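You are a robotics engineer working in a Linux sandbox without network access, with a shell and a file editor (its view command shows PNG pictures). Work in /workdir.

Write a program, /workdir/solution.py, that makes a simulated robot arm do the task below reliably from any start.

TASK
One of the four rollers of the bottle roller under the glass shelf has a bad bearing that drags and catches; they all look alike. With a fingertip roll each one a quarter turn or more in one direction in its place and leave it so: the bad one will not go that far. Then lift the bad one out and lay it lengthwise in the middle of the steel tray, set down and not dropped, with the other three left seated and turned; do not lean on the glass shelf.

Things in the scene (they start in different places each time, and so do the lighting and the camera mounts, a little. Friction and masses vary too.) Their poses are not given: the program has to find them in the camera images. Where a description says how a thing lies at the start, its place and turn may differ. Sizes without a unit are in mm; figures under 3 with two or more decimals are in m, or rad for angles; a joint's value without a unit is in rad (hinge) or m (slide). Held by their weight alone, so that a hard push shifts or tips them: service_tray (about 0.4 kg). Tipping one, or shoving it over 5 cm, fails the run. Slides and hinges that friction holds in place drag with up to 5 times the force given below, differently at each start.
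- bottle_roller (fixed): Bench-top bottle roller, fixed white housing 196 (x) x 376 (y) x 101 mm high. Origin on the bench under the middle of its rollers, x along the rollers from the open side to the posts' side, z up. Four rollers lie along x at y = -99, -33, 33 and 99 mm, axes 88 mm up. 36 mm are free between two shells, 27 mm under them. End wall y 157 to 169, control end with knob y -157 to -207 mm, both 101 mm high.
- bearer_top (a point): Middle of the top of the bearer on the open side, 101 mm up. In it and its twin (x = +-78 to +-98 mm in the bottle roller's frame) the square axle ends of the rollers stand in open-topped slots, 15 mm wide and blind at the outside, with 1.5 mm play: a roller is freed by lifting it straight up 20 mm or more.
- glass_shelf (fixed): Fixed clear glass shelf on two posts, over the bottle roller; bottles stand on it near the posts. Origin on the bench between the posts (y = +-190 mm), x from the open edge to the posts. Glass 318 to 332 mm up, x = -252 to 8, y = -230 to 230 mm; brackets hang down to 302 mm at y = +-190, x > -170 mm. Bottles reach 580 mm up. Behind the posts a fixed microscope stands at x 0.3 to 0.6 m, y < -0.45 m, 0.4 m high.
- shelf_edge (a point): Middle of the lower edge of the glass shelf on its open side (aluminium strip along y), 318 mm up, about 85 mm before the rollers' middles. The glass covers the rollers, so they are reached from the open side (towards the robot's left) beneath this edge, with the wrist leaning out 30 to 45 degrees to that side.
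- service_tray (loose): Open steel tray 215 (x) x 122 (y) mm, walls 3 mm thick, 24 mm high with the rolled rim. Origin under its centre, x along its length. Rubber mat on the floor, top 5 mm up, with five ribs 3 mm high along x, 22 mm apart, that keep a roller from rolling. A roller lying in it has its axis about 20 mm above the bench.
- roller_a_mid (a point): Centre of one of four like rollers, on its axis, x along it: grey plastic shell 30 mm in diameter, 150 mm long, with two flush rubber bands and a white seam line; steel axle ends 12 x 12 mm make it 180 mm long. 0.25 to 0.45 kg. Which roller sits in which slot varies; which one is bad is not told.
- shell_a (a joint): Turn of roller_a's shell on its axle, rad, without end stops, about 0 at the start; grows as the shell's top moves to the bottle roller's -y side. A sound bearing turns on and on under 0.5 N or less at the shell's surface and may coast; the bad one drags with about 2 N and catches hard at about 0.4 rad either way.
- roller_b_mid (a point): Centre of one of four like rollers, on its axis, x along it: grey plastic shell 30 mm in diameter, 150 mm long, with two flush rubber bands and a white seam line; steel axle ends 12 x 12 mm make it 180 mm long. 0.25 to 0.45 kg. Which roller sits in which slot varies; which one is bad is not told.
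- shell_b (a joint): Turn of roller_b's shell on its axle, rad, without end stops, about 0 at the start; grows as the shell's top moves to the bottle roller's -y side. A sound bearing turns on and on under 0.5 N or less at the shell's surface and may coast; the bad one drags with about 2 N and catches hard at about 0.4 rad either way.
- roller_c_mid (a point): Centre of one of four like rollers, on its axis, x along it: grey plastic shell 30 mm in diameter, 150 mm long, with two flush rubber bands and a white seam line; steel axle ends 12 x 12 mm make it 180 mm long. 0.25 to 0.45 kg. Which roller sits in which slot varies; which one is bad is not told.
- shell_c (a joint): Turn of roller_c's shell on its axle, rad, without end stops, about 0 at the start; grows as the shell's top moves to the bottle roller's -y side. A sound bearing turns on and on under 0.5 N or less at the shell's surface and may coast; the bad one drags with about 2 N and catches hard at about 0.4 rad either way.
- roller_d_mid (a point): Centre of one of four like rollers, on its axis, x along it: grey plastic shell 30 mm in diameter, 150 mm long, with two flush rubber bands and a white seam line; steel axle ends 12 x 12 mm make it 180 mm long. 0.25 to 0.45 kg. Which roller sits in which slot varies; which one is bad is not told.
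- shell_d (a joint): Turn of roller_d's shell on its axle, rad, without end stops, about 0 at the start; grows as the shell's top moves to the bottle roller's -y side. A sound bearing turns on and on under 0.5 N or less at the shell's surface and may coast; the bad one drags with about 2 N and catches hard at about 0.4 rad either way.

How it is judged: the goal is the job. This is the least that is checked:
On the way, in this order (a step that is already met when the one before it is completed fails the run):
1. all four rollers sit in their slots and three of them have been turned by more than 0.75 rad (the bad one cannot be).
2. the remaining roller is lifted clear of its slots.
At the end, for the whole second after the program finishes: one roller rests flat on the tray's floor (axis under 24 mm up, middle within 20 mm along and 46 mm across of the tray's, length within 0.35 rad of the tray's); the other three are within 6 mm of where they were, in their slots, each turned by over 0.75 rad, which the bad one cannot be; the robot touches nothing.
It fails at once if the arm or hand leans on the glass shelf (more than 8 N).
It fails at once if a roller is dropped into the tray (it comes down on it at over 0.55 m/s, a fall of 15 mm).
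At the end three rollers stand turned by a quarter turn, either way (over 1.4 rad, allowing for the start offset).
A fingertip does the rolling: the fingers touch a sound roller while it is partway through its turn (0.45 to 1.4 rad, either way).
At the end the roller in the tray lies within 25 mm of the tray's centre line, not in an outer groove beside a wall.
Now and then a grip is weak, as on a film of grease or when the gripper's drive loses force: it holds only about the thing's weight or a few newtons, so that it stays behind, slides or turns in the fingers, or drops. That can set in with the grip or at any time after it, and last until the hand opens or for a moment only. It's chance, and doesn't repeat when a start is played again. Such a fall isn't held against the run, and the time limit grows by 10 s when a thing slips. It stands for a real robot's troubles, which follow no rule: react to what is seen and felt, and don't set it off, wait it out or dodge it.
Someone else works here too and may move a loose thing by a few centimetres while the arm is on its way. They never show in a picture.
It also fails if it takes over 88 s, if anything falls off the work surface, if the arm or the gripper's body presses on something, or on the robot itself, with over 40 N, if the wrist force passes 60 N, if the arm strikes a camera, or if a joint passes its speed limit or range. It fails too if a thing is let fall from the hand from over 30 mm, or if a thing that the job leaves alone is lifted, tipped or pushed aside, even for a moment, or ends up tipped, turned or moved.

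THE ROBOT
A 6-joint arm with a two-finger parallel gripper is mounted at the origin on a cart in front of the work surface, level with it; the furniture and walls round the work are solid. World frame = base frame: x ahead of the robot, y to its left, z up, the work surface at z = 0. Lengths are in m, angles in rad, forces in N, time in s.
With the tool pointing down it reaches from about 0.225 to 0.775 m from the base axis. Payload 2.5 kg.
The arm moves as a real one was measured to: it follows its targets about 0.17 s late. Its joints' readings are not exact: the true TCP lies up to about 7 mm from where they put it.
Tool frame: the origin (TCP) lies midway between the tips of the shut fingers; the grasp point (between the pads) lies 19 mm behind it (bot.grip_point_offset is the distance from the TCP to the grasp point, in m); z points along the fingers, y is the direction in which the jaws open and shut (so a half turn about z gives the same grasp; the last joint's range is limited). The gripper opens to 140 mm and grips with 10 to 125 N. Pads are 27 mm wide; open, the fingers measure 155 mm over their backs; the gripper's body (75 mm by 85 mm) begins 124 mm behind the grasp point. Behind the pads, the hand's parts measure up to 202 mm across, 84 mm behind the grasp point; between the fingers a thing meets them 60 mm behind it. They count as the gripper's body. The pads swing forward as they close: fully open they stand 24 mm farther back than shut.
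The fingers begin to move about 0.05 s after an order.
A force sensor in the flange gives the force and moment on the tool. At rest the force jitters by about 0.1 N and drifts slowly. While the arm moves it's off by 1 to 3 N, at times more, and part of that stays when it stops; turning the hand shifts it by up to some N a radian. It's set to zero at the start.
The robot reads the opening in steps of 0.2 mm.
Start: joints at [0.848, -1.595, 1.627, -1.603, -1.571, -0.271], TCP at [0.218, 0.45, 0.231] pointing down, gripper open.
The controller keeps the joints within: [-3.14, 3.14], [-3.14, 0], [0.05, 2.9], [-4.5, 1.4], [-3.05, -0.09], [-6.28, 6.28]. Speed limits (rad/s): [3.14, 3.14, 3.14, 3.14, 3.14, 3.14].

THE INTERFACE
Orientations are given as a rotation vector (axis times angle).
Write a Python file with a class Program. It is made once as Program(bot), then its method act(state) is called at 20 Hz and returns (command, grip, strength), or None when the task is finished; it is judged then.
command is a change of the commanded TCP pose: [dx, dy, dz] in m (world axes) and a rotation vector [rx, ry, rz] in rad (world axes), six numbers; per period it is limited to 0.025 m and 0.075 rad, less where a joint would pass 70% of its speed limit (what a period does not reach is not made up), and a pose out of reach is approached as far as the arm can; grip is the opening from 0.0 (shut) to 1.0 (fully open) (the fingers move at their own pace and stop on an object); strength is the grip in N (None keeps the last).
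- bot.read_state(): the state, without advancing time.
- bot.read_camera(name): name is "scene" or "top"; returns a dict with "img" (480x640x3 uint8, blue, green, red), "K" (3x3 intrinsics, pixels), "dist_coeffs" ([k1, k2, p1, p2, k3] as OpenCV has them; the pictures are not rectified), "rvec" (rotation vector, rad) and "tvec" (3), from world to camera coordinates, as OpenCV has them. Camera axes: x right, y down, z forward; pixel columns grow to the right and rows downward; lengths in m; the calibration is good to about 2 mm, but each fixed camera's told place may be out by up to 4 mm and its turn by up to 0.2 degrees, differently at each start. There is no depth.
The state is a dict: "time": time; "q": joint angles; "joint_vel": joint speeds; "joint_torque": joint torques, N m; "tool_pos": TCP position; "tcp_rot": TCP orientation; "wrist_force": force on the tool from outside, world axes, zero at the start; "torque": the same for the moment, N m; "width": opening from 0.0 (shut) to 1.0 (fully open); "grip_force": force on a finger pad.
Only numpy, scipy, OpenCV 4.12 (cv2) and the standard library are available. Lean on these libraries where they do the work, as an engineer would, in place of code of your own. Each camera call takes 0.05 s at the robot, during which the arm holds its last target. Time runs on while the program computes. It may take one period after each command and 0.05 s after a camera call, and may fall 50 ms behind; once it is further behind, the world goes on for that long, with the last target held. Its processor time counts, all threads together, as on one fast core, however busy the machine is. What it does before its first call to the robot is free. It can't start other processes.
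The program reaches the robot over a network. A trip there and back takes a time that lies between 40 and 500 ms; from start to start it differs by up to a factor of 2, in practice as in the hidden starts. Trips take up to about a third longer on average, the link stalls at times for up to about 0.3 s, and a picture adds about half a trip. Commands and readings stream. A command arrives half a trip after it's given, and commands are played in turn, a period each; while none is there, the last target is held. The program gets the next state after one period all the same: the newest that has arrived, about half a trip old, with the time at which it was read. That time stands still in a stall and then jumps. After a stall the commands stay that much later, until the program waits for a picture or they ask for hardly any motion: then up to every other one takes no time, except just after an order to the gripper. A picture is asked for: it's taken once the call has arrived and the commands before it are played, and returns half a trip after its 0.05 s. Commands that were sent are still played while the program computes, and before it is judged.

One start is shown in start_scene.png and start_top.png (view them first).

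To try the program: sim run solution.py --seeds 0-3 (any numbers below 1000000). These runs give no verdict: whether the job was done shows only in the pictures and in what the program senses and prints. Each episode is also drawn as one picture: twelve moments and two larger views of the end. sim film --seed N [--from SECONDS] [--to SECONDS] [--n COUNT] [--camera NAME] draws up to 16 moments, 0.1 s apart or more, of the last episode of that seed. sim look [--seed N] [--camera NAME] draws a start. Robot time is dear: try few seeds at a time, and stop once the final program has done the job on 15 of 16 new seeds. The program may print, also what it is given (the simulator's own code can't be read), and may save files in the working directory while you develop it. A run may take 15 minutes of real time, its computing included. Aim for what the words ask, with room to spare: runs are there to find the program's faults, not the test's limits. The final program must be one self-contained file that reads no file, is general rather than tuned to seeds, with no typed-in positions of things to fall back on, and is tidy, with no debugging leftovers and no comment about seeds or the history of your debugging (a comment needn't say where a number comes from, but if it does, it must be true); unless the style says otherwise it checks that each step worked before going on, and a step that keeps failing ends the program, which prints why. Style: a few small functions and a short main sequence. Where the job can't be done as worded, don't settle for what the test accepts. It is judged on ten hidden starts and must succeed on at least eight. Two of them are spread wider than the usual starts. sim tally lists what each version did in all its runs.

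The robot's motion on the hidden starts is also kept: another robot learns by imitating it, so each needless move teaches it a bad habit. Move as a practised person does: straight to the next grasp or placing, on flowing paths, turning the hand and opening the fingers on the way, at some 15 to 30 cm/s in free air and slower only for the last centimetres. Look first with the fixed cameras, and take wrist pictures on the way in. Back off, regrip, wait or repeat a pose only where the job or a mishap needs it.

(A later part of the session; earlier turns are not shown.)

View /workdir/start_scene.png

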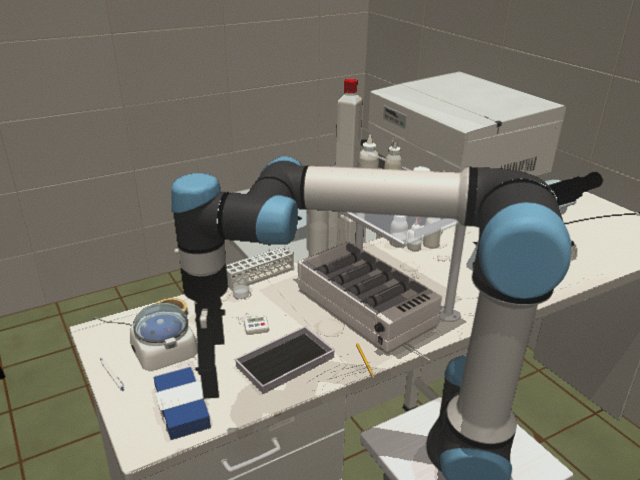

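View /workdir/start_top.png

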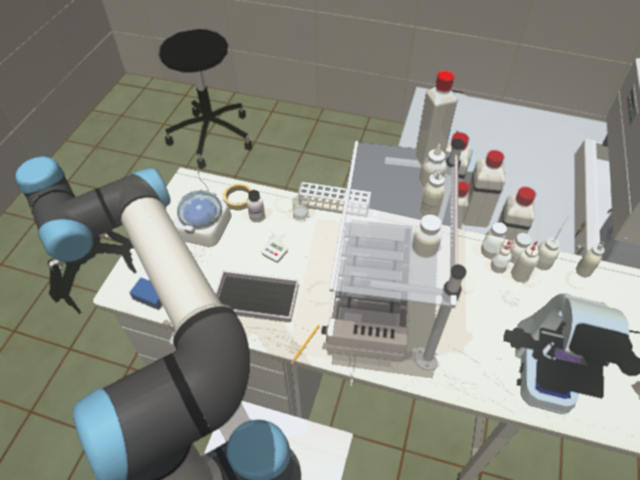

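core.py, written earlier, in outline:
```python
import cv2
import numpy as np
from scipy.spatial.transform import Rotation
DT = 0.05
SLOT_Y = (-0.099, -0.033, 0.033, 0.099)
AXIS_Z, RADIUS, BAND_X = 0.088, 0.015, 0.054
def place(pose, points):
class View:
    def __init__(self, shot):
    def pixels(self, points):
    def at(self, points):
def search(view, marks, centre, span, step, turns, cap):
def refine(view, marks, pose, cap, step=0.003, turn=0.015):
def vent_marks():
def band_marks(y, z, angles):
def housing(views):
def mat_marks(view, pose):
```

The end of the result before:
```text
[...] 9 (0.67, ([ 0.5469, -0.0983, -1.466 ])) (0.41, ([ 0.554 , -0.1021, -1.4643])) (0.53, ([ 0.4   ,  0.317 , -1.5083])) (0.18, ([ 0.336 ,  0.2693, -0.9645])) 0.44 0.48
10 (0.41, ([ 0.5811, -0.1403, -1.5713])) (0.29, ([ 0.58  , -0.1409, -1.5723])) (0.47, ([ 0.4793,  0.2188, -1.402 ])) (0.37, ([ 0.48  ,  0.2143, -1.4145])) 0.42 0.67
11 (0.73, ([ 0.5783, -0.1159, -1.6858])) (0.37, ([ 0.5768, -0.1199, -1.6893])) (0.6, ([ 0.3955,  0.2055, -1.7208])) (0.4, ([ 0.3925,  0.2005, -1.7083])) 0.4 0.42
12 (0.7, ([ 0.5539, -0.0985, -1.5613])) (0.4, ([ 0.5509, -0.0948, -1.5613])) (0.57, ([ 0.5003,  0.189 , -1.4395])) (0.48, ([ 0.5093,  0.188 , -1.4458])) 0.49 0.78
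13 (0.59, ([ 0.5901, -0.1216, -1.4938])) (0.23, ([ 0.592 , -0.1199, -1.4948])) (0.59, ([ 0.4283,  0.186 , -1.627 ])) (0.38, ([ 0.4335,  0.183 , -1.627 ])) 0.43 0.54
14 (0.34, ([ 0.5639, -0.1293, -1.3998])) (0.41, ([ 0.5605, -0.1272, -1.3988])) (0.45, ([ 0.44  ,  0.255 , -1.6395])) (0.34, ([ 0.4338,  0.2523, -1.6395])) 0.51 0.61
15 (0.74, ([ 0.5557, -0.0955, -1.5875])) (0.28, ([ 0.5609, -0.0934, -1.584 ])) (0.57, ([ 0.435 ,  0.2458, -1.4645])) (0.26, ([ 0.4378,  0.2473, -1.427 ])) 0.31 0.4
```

```bash
cd /workdir; cat > base.py <<'E'

def hand(yaw, lean):
    c, s = np.cos(lean), np.sin(lean)
    return Rotation.from_rotvec([0, 0, yaw]) * Rotation.from_matrix([[-c, 0, s], [0, 1, 0], [-s, 0, -c]])
import pickle
class Base:
    def __init__(s,bot):
        s.bot=bot; s.st=bot.read_state(); s.p=s.st['tool_pos'].copy(); s.R=Rotation.from_rotvec(s.st['tcp_rot']); s.grip=1.;s.N=40
        s.log=[];s.shots=[];s.tag='';s.g=s.main()
    def act(s,st):
        s.st=st
        s.log.append((s.tag,s.p.copy(),st))
        r=next(s.g,None)
        if r is None: pickle.dump((s.log,s.shots,s.H),open('/workdir/d/e%s.pkl'%s.id,'wb')); print(s.id)
        return r
    def step(s,p,R=None):
        R=s.R if R is None else R
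        c=np.r_[p-s.p,(R*s.R.inv()).as_rotvec()]; s.p=np.array(p);s.R=R
        return c,s.grip,s.N
    def move(s,p,R=None,T=1):
        p0,R0=s.p,s.R; w=np.zeros(3) if R is None else (R*R0.inv()).as_rotvec();n=int(T/DT)
        for i in range(1,n+1):
            u=i/n;u=u*u*(3-2*u); yield s.step(p0+u*(p-p0),Rotation.from_rotvec(w*u)*R0)
    def wait(s,T):
        for i in range(int(T/DT)): yield s.step(s.p)
    def shot(s):
        d={c:s.bot.read_camera(c) for c in('scene','top')}; s.shots.append(d); return [View(d[k]) for k in d]
    def start(s):
        V=s.shot();h=housing(V);s.H=(h[0][1]+h[1][1])/2; s.id='%05d'%(abs(V[0].t[0])*1e5)
        s.L=np.radians(65);s.R0=hand(s.H[2],s.L);s.off=s.R0.apply([-.0135,0,0])
        s.P=lambda x,y,z: place(s.H,[x,y,z])+s.off
E
cat > e1.py <<'E'
class Program(Base):
    def main(s):
        s.start();s.grip=0
        yield from s.move(s.P(-.15,.099,.14),s.R0,2.)
        yield from s.move(s.P(-.02,.099,.118),None,1.)
        yield from s.wait(.5); s.shot(); f0=s.st['wrist_force']
        for k,y in enumerate(SLOT_Y[::-1]):
            s.tag='m'
            yield from s.move(s.P(-.02,y,.113),None,.6); yield from s.wait(.4); f0=s.st['wrist_force']
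            s.tag='down%d'%k
            while s.st['wrist_force'][2]-f0[2]<2: yield s.step(s.p-[0,0,.0003])
            yield from s.wait(.6)
            s.tag='roll%d'%k; p0=s.p
            for i in range(1,31):
                yield s.step(p0+place((0,0,s.H[2]),[0,-.0007*i,0]))
                if np.linalg.norm(s.st['wrist_force']-f0)>35: break
            yield from s.wait(.3);s.shot()
            s.tag='up'
            yield from s.move(s.p+[0,0,.012],None,.4)
        s.tag='gap'
        yield from s.move(s.P(0,-.066,.113),None,.6); yield from s.wait(.4); f0=s.st['wrist_force']
        while s.st['wrist_force'][2]-f0[2]<2 and s.p[2]>.06: yield s.step(s.p-[0,0,.0006])
        s.shot()
        yield from s.move(s.P(0,-.066,.12),None,.6)
        yield from s.wait(.3);s.shot()
E
cat core.py base.py e1.py > x.py; sim run x.py --seeds 5
cat > pl.py <<'E'
import pickle,sys,numpy as np
from core import *
log,shots,H=pickle.load(open(f'd/e{sys.argv[1]}.pkl','rb'))
inv=lambda p:place((0,0,-H[2]),p)
o=np.r_[H[:2],0];c,s=np.cos(np.radians(65)),np.sin(np.radians(65));off=np.array([c,0,s])*.0135
np.set_printoptions(suppress=True,precision=1,floatmode='fixed',linewidth=200,sign=' ')
for tag,p,st in log[::int(sys.argv[2])]:
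    if any(tag.startswith(t) for t in sys.argv[3:]): print(tag,'%.2f'%st['time'],(inv(p-o)-off)*1e3,(inv(st['tool_pos']-o)-off)*1e3,inv(st['wrist_force']),inv(st['torque'])*100,'%.1f %.1f'%(st['width']*140,st['grip_force']))
E
python3 pl.py 32840 2 down roll gap; ls pics
```

```text
seed 5: ran (32.46 s, 0.06 s of it while the program computed)
  peaks (forces smoothed over 0.04 s; joint_speed as a share of its limit): {'wrist_N': 15.11, 'joint_speed': 0.26}
  printed:
    32840
seed 5 drawn, picture: /workdir/pics/film_19_5.png
1 run
down0 5.22 [-20.0  99.0 112.7] [-20.0  99.0 113.0] [-3.0 -0.9 -3.9] [ 12.2 198.3 -13.2] 0.0 0.0
down0 5.32 [-20.0  99.0 112.1] [-20.0  99.0 113.0] [-2.8 -0.8 -3.8] [ 12.2 199.5 -14.1] 0.0 0.0
down0 5.42 [-20.0  99.0 111.5] [-20.0  99.0 112.8] [-2.8 -0.4 -3.7] [ 13.3 199.5 -13.4] 0.0 0.0
down0 5.53 [-20.0  99.0 110.9] [-20.0  99.0 112.3] [-2.7 -0.7 -4.2] [ 13.2 200.2 -13.5] 0.0 0.0
down0 5.62 [-20.0  99.0 110.3] [-20.0  99.0 111.7] [-2.5 -0.6 -4.1] [ 14.6 201.3 -11.8] 0.0 0.0
down0 5.72 [-20.0  99.0 109.7] [-20.0  99.0 111.1] [-2.7 -0.4 -4.2] [ 13.9 200.3 -11.5] 0.0 0.0
down0 5.82 [-20.0  99.0 109.1] [-20.0  99.0 110.6] [-1.9 -0.9 -3.7] [ 12.6 200.6 -12.4] 0.0 0.0
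down0 5.92 [-20.0  99.0 108.5] [-20.0  99.0 109.9] [-2.5 -0.6 -4.0] [ 13.3 200.5 -12.8] 0.0 0.0
down0 6.02 [-20.0  99.0 107.9] [-20.0  99.0 109.4] [-2.9 -0.7 -4.1] [ 12.9 200.3 -13.0] 0.0 0.0
down0 6.12 [-20.0  99.0 107.3] [-20.0  99.0 108.7] [-2.6 -0.5 -3.9] [ 12.7 199.5 -13.3] 0.0 0.0
down0 6.22 [-20.0  99.0 106.7] [-20.0  99.0 108.3] [-2.7 -0.8 -2.6] [  9.2 164.4 -17.8] -0.0 0.6
down0 6.32 [-20.0  99.0 106.4] [-19.9  99.1 108.0] [-3.4 -1.5 -0.6] [  4.4 102.7 -29.3] -0.0 1.8
down0 6.42 [-20.0  99.0 106.4] [-19.9  99.3 107.7] [-4.3 -1.3  2.0] [  3.0  40.2 -31.0] -0.0 3.0
down0 6.53 [-20.0  99.0 106.4] [-19.9  99.4 107.7] [-4.5 -1.5  3.3] [  2.1   5.3 -32.7] -0.0 3.6
down0 6.62 [-20.0  99.0 106.4] [-19.9  99.4 107.6] [-4.2 -1.4  3.4] [  1.8  -4.1 -33.2] -0.0 3.8
down0 6.72 [-20.0  99.0 106.4] [-19.9  99.4 107.6] [-4.3 -1.5  3.5] [  1.8  -6.7 -33.1] -0.0 3.8
down0 6.82 [-20.0  99.0 106.4] [-19.9  99.4 107.6] [-4.6 -1.3  3.8] [  1.6  -7.1 -33.2] -0.0 3.8
roll0 6.92 [-20.0  97.6 106.4] [-19.9  99.4 107.6] [-4.4 -1.3  3.4] [  1.4  -7.2 -32.1] -0.0 3.8
roll0 7.02 [-20.0  96.2 106.4] [-19.9  99.3 107.6] [-4.4 -0.2  3.3] [15.9  1.0 -4.7] -0.0 3.7
roll0 7.12 [-20.0  94.8 106.4] [-20.0  98.4 107.6] [-4.5 -0.7  3.4] [ 13.1  11.9 -10.3] -0.0 3.6
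roll0 7.22 [-20.0  93.4 106.4] [-20.0  97.1 107.5] [-4.3 -0.7  2.5] [ 11.2  27.4 -18.4] -0.0 3.3
roll0 7.32 [-20.0  92.0 106.4] [-20.0  95.8 107.4] [-4.3 -1.2  2.0] [  6.4  48.4 -26.1] -0.0 2.9
roll0 7.42 [-20.0  90.6 106.4] [-20.0  94.2 107.2] [-3.5 -1.3  0.3] [  5.4  83.5 -29.6] -0.0 2.2
roll0 7.52 [-20.0  89.2 106.4] [-20.0  92.9 107.0] [-3.6 -1.0 -1.2] [  6.5 121.6 -27.9] -0.0 1.5
roll0 7.62 [-20.0  87.8 106.4] [-20.0  91.2 106.7] [-2.5 -0.4 -3.7] [ 16.4 178.9  -7.8] 0.0 0.4
roll0 7.72 [-20.0  86.4 106.4] [-20.0  89.9 106.5] [-2.6 -0.6 -4.0] [ 16.5 186.7  -7.0] 0.0 0.2
roll0 7.82 [-20.0  85.0 106.4] [-20.0  88.5 106.4] [-2.7 -0.7 -4.5] [ 14.3 202.5 -13.1] 0.0 0.0
roll0 7.92 [-20.0  83.6 106.4] [-20.0  87.0 106.4] [-2.5 -0.5 -4.3] [ 13.1 201.6 -13.1] 0.0 0.0
roll0 8.02 [-20.0  82.2 106.4] [-20.0  85.7 106.4] [-3.0 -0.3 -4.1] [ 13.3 202.4 -11.2] 0.0 0.0
roll0 8.12 [-20.0  80.8 106.4] [-20.0  84.3 106.4] [-2.2 -0.5 -4.3] [ 13.3 200.6 -14.0] 0.0 0.0
roll0 8.22 [-20.0  79.4 106.4] [-20.0  82.9 106.4] [-2.3 -0.8 -4.5] [ 14.0 202.2 -14.1] 0.0 0.0
roll0 8.32 [-20.0  78.0 106.4] [-20.0  81.5 106.4] [-2.7 -0.1 -4.2] [ 12.2 200.7 -12.2] 0.0 0.0
roll0 8.43 [-20.0  78.0 106.4] [-20.0  79.9 106.4] [-2.6 -0.1 -5.0] [ 14.2 202.0 -11.3] 0.0 0.0
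roll0 8.53 [-20.0  78.0 106.4] [-20.0  78.8 106.4] [-2.6 -0.3 -4.3] [ 12.5 201.6 -11.2] 0.0 0.0
down1 10.37 [-20.0  33.0 112.4] [-20.0  33.1 113.0] [-2.5 -0.1 -4.6] [ 13.0 202.3 -11.5] 0.0 0.0
down1 10.46 [-20.0  33.0 111.8] [-20.0  33.0 112.9] [-2.5 -0.5 -4.2] [ 13.8 202.2 -11.5] 0.0 0.0
down1 10.57 [-20.0  33.0 111.2] [-20.0  33.0 112.5] [-2.8 -0.5 -3.8] [ 13.8 201.2 -11.0] 0.0 0.0
down1 10.67 [-20.0  33.0 110.6] [-20.0  33.0 112.0] [-2.7 -0.6 -4.5] [ 13.8 201.5 -11.2] 0.0 0.0
down1 10.77 [-20.0  33.0 110.0] [-20.0  33.0 111.4] [-2.7 -0.4 -3.9] [ 12.9 200.1 -10.8] 0.0 0.0
down1 10.86 [-20.0  33.0 109.4] [-20.0  33.0 110.9] [-2.9 -0.4 -4.2] [ 11.6 199.2 -12.7] 0.0 0.0
down1 10.97 [-20.0  33.0 108.8] [-20.0  33.0 110.2] [-2.7 -0.4 -4.0] [ 12.0 200.2 -13.3] 0.0 0.0
down1 11.06 [-20.0  33.0 108.2] [-20.0  33.0 109.7] [-2.3 -0.5 -3.9] [ 12.9 200.1 -11.1] 0.0 0.0
down1 11.17 [-20.0  33.0 107.6] [-20.0  33.0 109.0] [-2.8 -0.6 -3.9] [ 13.5 201.1 -11.8] 0.0 0.0
down1 11.27 [-20.0  33.0 107.0] [-20.0  33.0 108.4] [-2.6 -0.6 -4.1] [ 13.4 201.6 -12.5] 0.0 0.0
down1 11.37 [-20.0  33.0 106.4] [-20.0  33.0 107.9] [-2.6 -0.6 -3.7] [ 12.1 184.3 -13.0] -0.0 0.3
down1 11.46 [-20.0  33.0 106.1] [-20.0  33.1 107.5] [-3.3 -0.8 -1.5] [ 10.2 126.9 -17.4] -0.0 1.3
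down1 11.57 [-20.0  33.0 106.1] [-19.9  33.3 107.3] [-4.0 -0.8  1.3] [  9.1  54.6 -21.1] -0.0 2.7
down1 11.67 [-20.0  33.0 106.1] [-19.9  33.4 107.2] [-4.5 -0.7  2.7] [  7.3  19.6 -22.5] -0.0 3.4
down1 11.77 [-20.0  33.0 106.1] [-19.9  33.4 107.1] [-4.8 -1.2  3.1] [  6.9   9.9 -23.4] -0.0 3.5
down1 11.86 [-20.0  33.0 106.1] [-19.9  33.4 107.1] [-4.3 -1.3  3.0] [  8.1   8.3 -24.8] -0.0 3.6
down1 11.97 [-20.0  33.0 106.1] [-19.9  33.4 107.1] [-4.2 -1.1  3.3] [  7.6   7.2 -22.8] -0.0 3.6
roll1 12.06 [-20.0  31.6 106.1] [-19.9  33.4 107.1] [-4.5 -1.1  3.2] [  7.1   6.3 -23.5] -0.0 3.6
roll1 12.16 [-20.0  30.2 106.1] [-19.9  33.3 107.1] [-4.2 -0.8  3.2] [ 12.2  10.8 -17.3] -0.0 3.5
roll1 12.26 [-20.0  28.8 106.1] [-19.9  32.4 107.1] [-4.4 -1.0  3.0] [  8.8  16.5 -20.7] -0.0 3.4
roll1 12.37 [-20.0  27.4 106.1] [-19.9  31.1 107.0] [-3.8 -1.0  2.2] [  5.8  34.9 -28.9] -0.0 3.1
roll1 12.47 [-20.0  26.0 106.1] [-19.9  29.6 106.9] [-4.0 -0.8  0.8] [  3.8  60.9 -33.8] -0.0 2.6
roll1 12.57 [-20.0  24.6 106.1] [-19.9  28.2 106.7] [-3.3 -1.5 -0.3] [  2.6  97.4 -37.1] -0.0 1.9
roll1 12.67 [-20.0  23.2 106.1] [-20.0  26.7 106.5] [-2.3 -1.4 -1.9] [  4.6 139.5 -30.0] -0.0 1.1
roll1 12.77 [-20.0  21.8 106.1] [-20.0  25.2 106.2] [-2.4 -0.9 -3.2] [ 11.9 185.3 -17.5] -0.0 0.3
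roll1 12.86 [-20.0  20.4 106.1] [-20.0  23.9 106.2] [-2.5 -0.7 -4.0] [ 13.1 194.5 -13.7] -0.0 0.1
roll1 12.96 [-20.0  19.0 106.1] [-20.0  22.5 106.1] [-2.3 -0.3 -4.3] [ 13.6 200.6 -11.1] 0.0 0.0
roll1 13.06 [-20.0  17.6 106.1] [-20.0  21.1 106.1] [-2.6 -0.3 -4.3] [ 13.7 203.6 -12.3] -0.0 0.0
roll1 13.17 [-20.0  16.2 106.1] [-20.0  19.6 106.1] [-2.7 -0.6 -4.3] [ 13.4 202.8 -11.9] 0.0 0.0
roll1 13.26 [-20.0  14.8 106.1] [-20.0  18.3 106.1] [-2.6 -0.7 -4.5] [ 14.0 202.9 -11.7] -0.0 0.0
roll1 13.36 [-20.0  13.4 106.1] [-20.0  16.9 106.1] [-2.5 -0.3 -4.3] [ 13.6 202.8 -10.6] -0.0 0.0
roll1 13.47 [-20.0  12.0 106.1] [-20.0  15.3 106.1] [-2.3 -0.3 -4.0] [ 13.6 203.8 -12.1] -0.0 0.0
roll1 13.56 [-20.0  12.0 106.1] [-20.0  14.1 106.1] [-2.7 -0.5 -4.0] [ 13.4 203.0 -12.2] 0.0 0.0
roll1 13.67 [-20.0  12.0 106.1] [-20.0  12.8 106.1] [-2.5 -0.5 -4.3] [ 12.0 202.0 -12.9] 0.0 0.0
down2 15.52 [-20.0 -33.0 112.4] [-20.0 -32.9 113.0] [-2.6 -0.9 -4.3] [ 13.5 203.1 -12.4] -0.0 0.0
down2 15.62 [-20.0 -33.0 111.8] [-20.0 -33.0 113.0] [-3.2 -0.5 -4.6] [ 14.8 202.4 -11.6] 0.0 0.0
down2 15.72 [-20.0 -33.0 111.2] [-20.0 -33.0 112.7] [-2.8 -0.5 -4.0] [ 13.5 201.9 -12.5] -0.0 0.0
down2 15.82 [-20.0 -33.0 110.6] [-20.0 -33.0 112.1] [-2.5 -0.3 -4.0] [ 14.0 202.4 -12.6] 0.0 0.0
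down2 15.91 [-20.0 -33.0 110.0] [-20.0 -33.0 111.6] [-2.8 -0.8 -4.2] [ 12.8 201.0 -13.8] 0.0 0.0
down2 16.02 [-20.0 -33.0 109.4] [-20.0 -33.0 111.0] [-2.5 -0.4 -4.1] [ 12.7 200.3 -14.0] 0.0 0.0
down2 16.11 [-20.0 -33.0 108.8] [-20.0 -33.0 110.4] [-2.9 -0.8 -4.2] [ 12.5 201.0 -14.0] 0.0 0.0
down2 16.21 [-20.0 -33.0 108.2] [-20.0 -33.0 109.8] [-2.3 -0.6 -3.9] [ 13.9 201.6 -12.0] 0.0 0.0
down2 16.32 [-20.0 -33.0 107.6] [-20.0 -33.0 109.2] [-2.2 -0.7 -4.1] [ 13.1 201.0 -13.9] 0.0 0.0
down2 16.41 [-20.0 -33.0 107.0] [-20.0 -33.0 108.6] [-2.4 -0.8 -4.0] [ 12.9 202.0 -12.0] 0.0 0.0
down2 16.51 [-20.0 -33.0 106.4] [-20.0 -33.0 108.0] [-2.7 -0.2 -3.9] [ 13.4 200.7 -11.3] 0.0 0.0
down2 16.62 [-20.0 -33.0 105.8] [-20.0 -33.0 107.4] [-2.7 -0.8 -3.7] [ 12.4 189.7 -13.8] -0.0 0.2
down2 16.71 [-20.0 -33.0 105.2] [-20.0 -32.9 107.0] [-3.4 -0.9 -1.3] [  4.7 130.0 -29.1] -0.0 1.3
down2 16.82 [-20.0 -33.0 105.2] [-19.9 -32.8 106.7] [-4.0 -2.5  2.2] [-12.7  37.3 -61.7] -0.0 3.0
down2 16.92 [-20.0 -33.0 105.2] [-19.9 -32.7 106.5] [-4.7 -3.5  5.1] [-26.5 -41.6 -86.7] -0.0 4.5
down2 17.02 [-20.0 -33.0 105.2] [-19.8 -32.6 106.4] [-4.7 -3.5  6.2] [-26.4 -72.7 -86.9] -0.0 4.9
down2 17.12 [-20.0 -33.0 105.2] [-19.8 -32.5 106.4] [-4.4 -3.5  6.4] [-28.2 -81.4 -89.7] -0.0 5.1
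down2 17.22 [-20.0 -33.0 105.2] [-19.8 -32.5 106.3] [-4.6 -3.5  6.6] [-29.0 -83.5 -91.2] -0.0 5.1
roll2 17.32 [-20.0 -33.7 105.2] [-19.8 -32.5 106.4] [-4.6 -3.5  6.5] [-28.7 -85.0 -92.0] -0.0 5.2
roll2 17.42 [-20.0 -35.1 105.2] [-19.8 -32.5 106.4] [-4.5 -3.8  6.5] [-28.9 -84.4 -91.1] -0.0 5.2
roll2 17.51 [-20.0 -36.5 105.2] [-19.8 -32.8 106.4] [-4.4 -1.3  5.8] [ -1.4 -67.1 -39.7] -0.0 4.9
roll2 17.61 [-20.0 -37.9 105.2] [-19.9 -33.6 106.5] [-4.2  1.6  4.4] [ 49.9 -34.6  56.7] 0.0 4.3
roll2 17.71 [-20.0 -39.3 105.2] [-19.9 -34.8 106.5] [-4.4  1.9  4.8] [ 53.4 -56.2  64.5] 0.0 4.6
roll2 17.81 [-20.0 -40.7 105.2] [-19.9 -36.1 106.6] [-4.6  1.3  5.6] [ 49.2 -75.8  55.5] 0.0 5.0
roll2 17.92 [-20.0 -42.1 105.2] [-19.9 -37.4 106.8] [-3.8  6.6  4.2] [120.4 -35.0 194.9] 0.0 3.9
roll2 18.02 [-20.0 -43.5 105.2] [-19.8 -38.8 106.7] [-3.3  4.2  5.0] [ 83.3 -61.8 122.0] 0.0 3.9
roll2 18.12 [-20.0 -44.9 105.2] [-19.9 -40.4 106.4] [-3.2 -0.3 -2.1] [ 18.8 144.5  -4.7] 0.0 1.0
roll2 18.22 [-20.0 -46.3 105.2] [-19.9 -42.4 105.6] [-2.1 -0.5 -2.2] [  21.6  142.1    5.6] 0.0 0.7
roll2 18.32 [-20.0 -47.7 105.2] [-20.0 -43.9 105.4] [-2.8 -0.5 -3.0] [ 17.2 172.4  -2.8] 0.0 0.3
roll2 18.42 [-20.0 -49.1 105.2] [-20.0 -45.4 105.2] [-2.7 -0.4 -3.8] [ 14.7 201.3 -12.2] 0.0 0.0
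roll2 18.52 [-20.0 -50.5 105.2] [-20.0 -46.8 105.2] [-2.4 -0.3 -4.2] [ 13.9 201.0 -10.8] 0.0 0.0
roll2 18.62 [-20.0 -51.9 105.2] [-20.0 -48.2 105.2] [-2.7 -0.5 -3.9] [ 13.4 201.1 -12.6] 0.0 0.0
roll2 18.72 [-20.0 -53.3 105.2] [-20.0 -49.6 105.2] [-2.7 -0.7 -4.1] [ 13.4 201.2 -11.2] 0.0 0.0
roll2 18.82 [-20.0 -54.0 105.2] [-20.0 -51.0 105.2] [-2.7 -0.4 -4.5] [ 14.0 202.8 -12.0] 0.0 0.0
roll2 18.92 [-20.0 -54.0 105.2] [-20.0 -52.4 105.2] [-2.6 -0.4 -4.1] [ 13.3 200.7 -11.7] 0.0 0.0
roll2 19.02 [-20.0 -54.0 105.2] [-20.0 -53.4 105.2] [-2.9 -0.5 -4.1] [ 12.9 199.9 -12.5] 0.0 0.0
down3 20.78 [-20.0 -99.0 112.7] [-20.0 -98.8 113.0] [-2.3 -0.6 -4.2] [ 13.4 200.9 -11.8] 0.0 0.0
down3 20.89 [-20.0 -99.0 112.1] [-20.0 -99.0 113.0] [-2.5 -0.5 -4.0] [ 13.1 199.7 -11.3] 0.0 0.0
down3 20.98 [-20.0 -99.0 111.5] [-20.0 -99.0 112.8] [-2.6 -0.3 -4.0] [ 12.7 199.6 -12.0] 0.0 0.0
down3 21.08 [-20.0 -99.0 110.9] [-20.0 -99.0 112.3] [-2.7 -0.6 -3.9] [ 13.9 201.5 -11.3] 0.0 0.0
down3 21.19 [-20.0 -99.0 110.3] [-20.0 -99.0 111.7] [-2.3 -0.3 -3.9] [ 13.4 199.0 -10.8] 0.0 0.0
down3 21.28 [-20.0 -99.0 109.7] [-20.0 -99.0 111.2] [-2.4 -0.2 -3.6] [ 11.9 200.1  -9.4] 0.0 0.0
down3 21.38 [-20.0 -99.0 109.1] [-20.0 -99.0 110.6] [-2.4 -0.2 -3.4] [ 13.3 199.5 -11.7] 0.0 0.0
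down3 21.49 [-20.0 -99.0 108.5] [-20.0 -99.0 109.9] [-2.5 -0.7 -3.7] [ 12.7 198.2 -12.1] 0.0 0.0
down3 21.59 [-20.0 -99.0 107.9] [-20.0 -99.0 109.3] [-2.4 -0.4 -4.2] [ 12.9 200.2 -12.0] 0.0 0.0
down3 21.69 [-20.0 -99.0 107.3] [-20.0 -99.0 108.7] [-2.6 -0.3 -4.0] [ 12.5 199.0 -12.0] 0.0 0.0
down3 21.78 [-20.0 -99.0 106.7] [-20.0 -99.0 108.2] [-2.7 -0.6 -3.8] [ 13.0 201.0 -12.0] 0.0 0.0
down3 21.88 [-20.0 -99.0 106.1] [-20.0 -99.0 107.6] [-2.8 -0.6 -3.9] [ 13.3 200.2 -12.6] 0.0 0.0
down3 21.99 [-20.0 -99.0 105.5] [-20.0 -99.0 107.0] [-2.6 -0.9 -3.4] [ 12.9 194.3 -12.6] 0.0 0.1
down3 22.08 [-20.0 -99.0 104.9] [-20.0 -98.9 106.5] [-3.1 -0.6 -2.3] [  9.7 137.2 -17.7] -0.0 1.1
down3 22.19 [-20.0 -99.0 104.6] [-19.9 -98.7 106.2] [-4.1 -1.0  1.5] [  7.8  50.9 -22.2] -0.0 2.8
down3 22.29 [-20.0 -99.0 104.6] [-19.9 -98.5 106.0] [-5.5 -1.3  4.7] [  5.4 -33.3 -27.0] -0.0 4.5
down3 22.38 [-20.0 -99.0 104.6] [-19.9 -98.4 105.9] [-5.7 -1.1  6.3] [  4.0 -75.9 -28.9] -0.0 5.2
down3 22.48 [-20.0 -99.0 104.6] [-19.9 -98.3 105.8] [-5.8 -1.2  7.1] [  3.7 -89.6 -28.6] -0.0 5.5
down3 22.59 [-20.0 -99.0 104.6] [-19.9 -98.3 105.8] [-5.7 -1.5  7.3] [  3.2 -93.6 -29.7] -0.0 5.6
down3 22.69 [-20.0 -99.0 104.6] [-19.9 -98.3 105.8] [-5.6 -1.4  7.1] [  4.1 -94.9 -29.0] -0.0 5.6
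roll3 22.78 [ -20.0 -100.4  104.6] [-19.9 -98.3 105.8] [-5.7 -1.3  7.3] [  3.6 -94.5 -30.2] -0.0 5.6
roll3 22.88 [ -20.0 -101.8  104.6] [-19.9 -98.5 105.8] [-5.8 -0.9  6.9] [  9.7 -88.2 -18.3] -0.0 5.5
roll3 22.99 [ -20.0 -103.2  104.6] [-19.9 -99.4 105.8] [-5.7 -1.3  6.6] [  6.0 -78.3 -26.5] -0.0 5.3
roll3 23.08 [ -20.0 -104.6  104.6] [ -19.9 -100.6  105.7] [-5.0 -1.2  5.4] [  1.2 -58.3 -38.4] -0.0 4.9
roll3 23.19 [ -20.0 -106.0  104.6] [ -19.9 -102.2  105.5] [-4.9 -1.9  4.2] [ -4.9 -21.7 -50.7] -0.0 4.1
roll3 23.28 [ -20.0 -107.4  104.6] [ -19.9 -103.6  105.3] [-4.0 -2.4  2.6] [ -8.4  26.6 -58.0] -0.0 3.2
roll3 23.38 [ -20.0 -108.8  104.6] [ -19.9 -105.1  105.1] [-3.2 -1.9  0.2] [ -6.6  88.6 -48.8] -0.0 2.1
roll3 23.48 [ -20.0 -110.2  104.6] [ -20.0 -106.7  104.8] [-2.7 -0.9 -3.2] [  8.7 173.3 -21.7] -0.0 0.5
roll3 23.58 [ -20.0 -111.6  104.6] [ -20.0 -108.1  104.7] [-2.2 -1.0 -3.8] [ 12.0 187.1 -16.2] -0.0 0.2
roll3 23.69 [ -20.0 -113.0  104.6] [ -20.0 -109.7  104.6] [-2.4 -0.6 -4.2] [ 13.5 200.3 -12.1] -0.0 0.0
roll3 23.78 [ -20.0 -114.4  104.6] [ -20.0 -110.9  104.6] [-2.4 -0.6 -4.5] [ 13.6 203.0 -10.2] -0.0 0.0
roll3 23.89 [ -20.0 -115.8  104.6] [ -20.0 -112.4  104.6] [-2.7 -0.8 -3.9] [ 13.5 202.4 -10.6] 0.0 0.0
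roll3 23.99 [ -20.0 -117.2  104.6] [ -20.0 -113.9  104.6] [-2.5 -0.3 -4.3] [ 14.7 202.7 -12.3] 0.0 0.0
roll3 24.08 [ -20.0 -118.6  104.6] [ -20.0 -115.1  104.6] [-2.2 -0.9 -4.4] [ 13.5 201.6 -12.0] -0.0 0.0
roll3 24.19 [ -20.0 -120.0  104.6] [ -20.0 -116.6  104.6] [-2.4 -0.5 -4.1] [ 13.3 200.8 -12.0] -0.0 0.0
roll3 24.29 [ -20.0 -120.0  104.6] [ -20.0 -118.1  104.6] [-2.7 -0.5 -4.0] [ 12.6 202.5 -10.6] 0.0 0.0
roll3 24.38 [ -20.0 -120.0  104.6] [ -20.0 -119.2  104.6] [-2.5 -0.8 -4.4] [ 14.0 201.7 -14.4] 0.0 0.0
gap 25.23 [ -19.5 -118.7  116.5] [ -20.0 -120.0  111.6] [-2.3 -0.5 -4.7] [ 14.4 202.7 -12.9] 0.0 0.0
gap 25.32 [ -16.3 -110.1  115.9] [ -20.0 -119.9  114.4] [-2.8 -1.1 -4.2] [ 13.3 201.2 -18.5] -0.0 0.0
gap 25.43 [-11.4 -96.7 115.0] [ -19.4 -118.2  115.8] [-3.1 -1.4 -4.5] [  9.3 201.2 -22.9] -0.0 0.0
gap 25.53 [ -6.0 -82.2 114.1] [ -16.8 -110.9  115.9] [-3.0 -1.8 -4.2] [  9.0 201.4 -23.1] -0.0 0.0
gap 25.63 [ -1.7 -70.7 113.3] [-12.6 -99.5 115.3] [-2.9 -1.0 -4.6] [ 11.2 201.5 -18.9] -0.0 0.0
gap 25.73 [ -0.0 -66.0 113.0] [ -8.2 -87.6 114.5] [-3.3 -0.2 -4.0] [ 14.6 202.3 -12.6] 0.0 0.0
gap 25.83 [ -0.0 -66.0 113.0] [ -3.6 -75.4 113.6] [-2.4 -0.4 -4.4] [ 17.4 198.7  -7.3] 0.0 0.0
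gap 25.93 [ -0.0 -66.0 113.0] [ -1.3 -69.6 113.3] [-2.9 -0.4 -4.1] [ 16.8 199.7  -7.4] 0.0 0.0
gap 26.02 [ -0.0 -66.0 113.0] [ -0.4 -67.2 113.0] [-2.4 -0.8 -4.3] [ 14.1 202.5 -12.4] 0.0 0.0
gap 26.12 [ -0.0 -66.0 113.0] [ -0.1 -66.4 113.0] [-2.7 -1.2 -4.4] [ 12.5 201.5 -13.7] 0.0 0.0
gap 26.23 [ -0.0 -66.0 111.8] [ -0.0 -66.1 113.0] [-2.7 -0.7 -4.3] [ 13.0 202.8 -13.4] 0.0 0.0
gap 26.33 [ -0.0 -66.0 110.6] [  0.0 -66.0 112.8] [-2.5 -0.7 -4.2] [ 12.2 200.8 -13.7] 0.0 0.0
gap 26.43 [ -0.0 -66.0 109.4] [  0.0 -66.0 112.1] [-2.8 -0.5 -4.2] [ 13.4 201.0 -14.3] 0.0 0.0
gap 26.52 [ -0.0 -66.0 108.2] [  0.0 -66.0 111.0] [-2.7 -0.5 -4.3] [ 12.5 200.5 -14.5] 0.0 0.0
gap 26.62 [ -0.0 -66.0 107.0] [  0.0 -66.0 109.9] [-2.8 -0.8 -4.1] [ 13.5 200.4 -16.1] -0.0 0.0
gap 26.73 [ -0.0 -66.0 105.8] [  0.0 -66.0 108.6] [-2.7 -0.7 -4.0] [ 12.4 200.0 -15.6] 0.0 0.0
gap 26.83 [ -0.0 -66.0 104.6] [  0.0 -66.0 107.4] [-2.6 -0.9 -3.9] [ 12.7 200.3 -15.2] 0.0 0.0
gap 26.93 [ -0.0 -66.0 103.4] [  0.0 -66.0 106.3] [-2.9 -0.8 -3.6] [ 11.3 200.2 -14.4] 0.0 0.0
gap 27.03 [ -0.0 -66.0 102.2] [  0.0 -66.0 105.1] [-2.5 -0.5 -4.0] [ 12.9 201.0 -13.4] 0.0 0.0
gap 27.13 [ -0.0 -66.0 101.0] [  0.0 -66.0 103.9] [-2.4 -0.1 -3.9] [ 13.4 199.6 -11.5] 0.0 0.0
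gap 27.23 [ -0.0 -66.0  99.8] [  0.0 -66.0 102.7] [-2.4 -0.9 -3.9] [ 12.5 200.1 -13.2] 0.0 0.0
gap 27.33 [ -0.0 -66.0  98.6] [  0.0 -66.0 101.5] [-2.8 -0.8 -4.0] [ 11.8 199.8 -14.7] 0.0 0.0
gap 27.43 [ -0.0 -66.0  97.4] [  0.0 -66.0 100.4] [-2.8 -0.4 -4.0] [ 12.9 199.5 -15.1] -0.0 0.0
gap 27.53 [ -0.0 -66.0  96.2] [  0.0 -66.0  99.1] [-2.8 -0.6 -4.1] [ 13.4 201.0 -14.5] 0.0 0.0
gap 27.62 [ -0.0 -66.0  95.0] [  0.0 -66.0  98.0] [-2.4 -0.4 -3.8] [ 11.4 200.3 -13.7] -0.0 0.0
gap 27.73 [ -0.0 -66.0  93.8] [  0.0 -66.0  96.8] [-3.0 -0.7 -4.1] [ 13.0 200.9 -14.4] 0.0 0.0
gap 27.82 [ -0.0 -66.0  92.6] [  0.0 -66.0  95.6] [-2.7 -0.9 -4.2] [ 12.3 201.0 -14.4] 0.0 0.0
gap 27.93 [ -0.0 -66.0  91.4] [  0.0 -66.0  94.4] [-3.0 -0.5 -4.1] [ 12.8 200.9 -13.9] 0.0 0.0
gap 28.02 [ -0.0 -66.0  90.2] [  0.0 -66.0  93.2] [-2.4 -0.7 -3.8] [ 13.1 200.5 -14.1] 0.0 0.0
gap 28.12 [ -0.0 -66.0  89.0] [  0.0 -66.0  92.0] [-2.7 -1.1 -3.9] [ 13.1 200.1 -13.4] 0.0 0.0
gap 28.23 [ -0.0 -66.0  87.8] [  0.0 -66.0  90.8] [-2.8 -0.5 -3.8] [ 13.0 201.7 -13.8] 0.0 0.0
gap 28.32 [ -0.0 -66.0  86.6] [  0.0 -66.0  89.6] [-2.7 -0.6 -4.1] [ 13.3 201.4 -12.3] 0.0 0.0
gap 28.43 [ -0.0 -66.0  85.4] [  0.0 -66.0  88.4] [-2.4 -0.5 -4.0] [ 11.8 198.5 -13.4] 0.0 0.0
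gap 28.53 [ -0.0 -66.0  84.2] [  0.0 -66.0  87.1] [-2.3 -1.1 -3.7] [ 11.3 197.4 -14.2] 0.0 0.0
gap 28.62 [ -0.0 -66.0  83.0] [  0.0 -66.0  86.0] [-2.6 -1.1 -4.0] [ 11.5 199.8 -14.9] 0.0 0.0
gap 28.73 [ -0.0 -66.0  81.8] [  0.0 -66.0  84.8] [-2.7 -0.8 -3.7] [ 11.8 198.6 -14.7] 0.0 0.0
gap 28.82 [ -0.0 -66.0  80.6] [  0.0 -66.0  83.6] [-2.6 -0.6 -4.2] [ 11.9 198.7 -13.4] 0.0 0.0
gap 28.93 [ -0.0 -66.0  79.4] [  0.0 -66.0  82.4] [-2.2 -0.9 -4.0] [ 13.2 201.5 -15.6] 0.0 0.0
gap 29.02 [ -0.0 -66.0  78.2] [  0.0 -66.0  81.2] [-2.9 -0.9 -4.2] [ 13.3 200.5 -13.9] 0.0 0.0
gap 29.12 [ -0.0 -66.0  77.0] [  0.0 -66.0  80.0] [-3.0 -0.7 -4.1] [ 13.4 202.0 -13.5] 0.0 0.0
gap 29.23 [ -0.0 -66.0  75.8] [  0.0 -66.0  78.8] [-2.8 -0.6 -4.0] [ 12.6 199.1 -12.3] 0.0 0.0
gap 29.33 [ -0.0 -66.0  74.6] [  0.0 -66.0  77.5] [-2.7 -0.9 -3.8] [ 11.7 198.6 -13.5] 0.0 0.0
gap 29.43 [ -0.0 -66.0  73.4] [  0.0 -66.0  76.3] [-2.6 -0.9 -4.0] [ 13.0 200.0 -14.8] 0.0 0.0
gap 29.52 [ -0.0 -66.0  72.2] [  0.0 -66.0  75.2] [-2.6 -0.5 -4.1] [ 13.2 202.2 -13.7] 0.0 0.0
gap 29.63 [ -0.0 -66.0  71.0] [  0.1 -65.8  74.2] [-3.5 -0.0  0.9] [ 10.2  96.1   2.7] -0.0 0.0
gap 30.08 [ -0.0 -66.0  75.3] [  0.3 -65.0  72.8] [-3.5  2.3 11.0] [  11.6 -136.1   58.4] -0.0 0.0
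gap 30.18 [ -0.0 -66.0  85.7] [  0.3 -65.2  73.0] [-1.5  2.1  5.6] [ 16.9 -40.5  54.3] -0.0 0.0
gap 30.27 [ -0.0 -66.0  98.8] [  0.0 -66.0  75.0] [-2.8 -0.9 -4.6] [ 11.5 214.0 -16.8] -0.0 0.0
gap 30.38 [ -0.0 -66.0 111.1] [  0.0 -66.1  83.8] [-3.1 -1.0 -5.0] [ 14.8 208.1 -12.8] 0.0 0.0
gap 30.48 [ -0.0 -66.0 118.9] [ -0.0 -65.9  94.3] [-2.6 -1.1 -4.5] [ 13.5 203.8 -11.5] -0.0 0.0
gap 30.57 [ -0.0 -66.0 120.0] [ -0.0 -65.8 105.9] [-3.0 -0.2 -3.6] [ 14.7 197.4 -13.2] -0.0 0.0
gap 30.68 [ -0.0 -66.0 120.0] [ -0.0 -65.8 115.0] [-2.9 -0.7 -3.4] [ 13.7 195.7 -14.8] -0.0 0.0
gap 30.78 [ -0.0 -66.0 120.0] [ -0.0 -65.9 118.5] [-2.7 -0.7 -4.2] [ 14.9 200.4 -13.3] 0.0 0.0
film_19_5.png
look_1.png
m_scene.png
m_top.png
z.png
```

View /workdir/pics/film_19_5.png

```bash
cd /workdir; cat > sh.py <<'E'
import pickle,sys,cv2,numpy as np
log,shots,H=pickle.load(open(f'd/e{sys.argv[1]}.pkl','rb'))
T=[np.hstack([cv2.resize(shots[int(i)][k]['img'][y:y+170,x:x+220],None,fx=4,fy=4,interpolation=cv2.INTER_CUBIC) for k,x,y in(('scene',230,190),('top',230,190))]) for i in sys.argv[2:]]
cv2.imwrite('pics/z.png',(255*(np.vstack(T)/255)**.7).astype('u1'))
E
python3 sh.py 32840 1 5 6
```

View /workdir/pics/z.png

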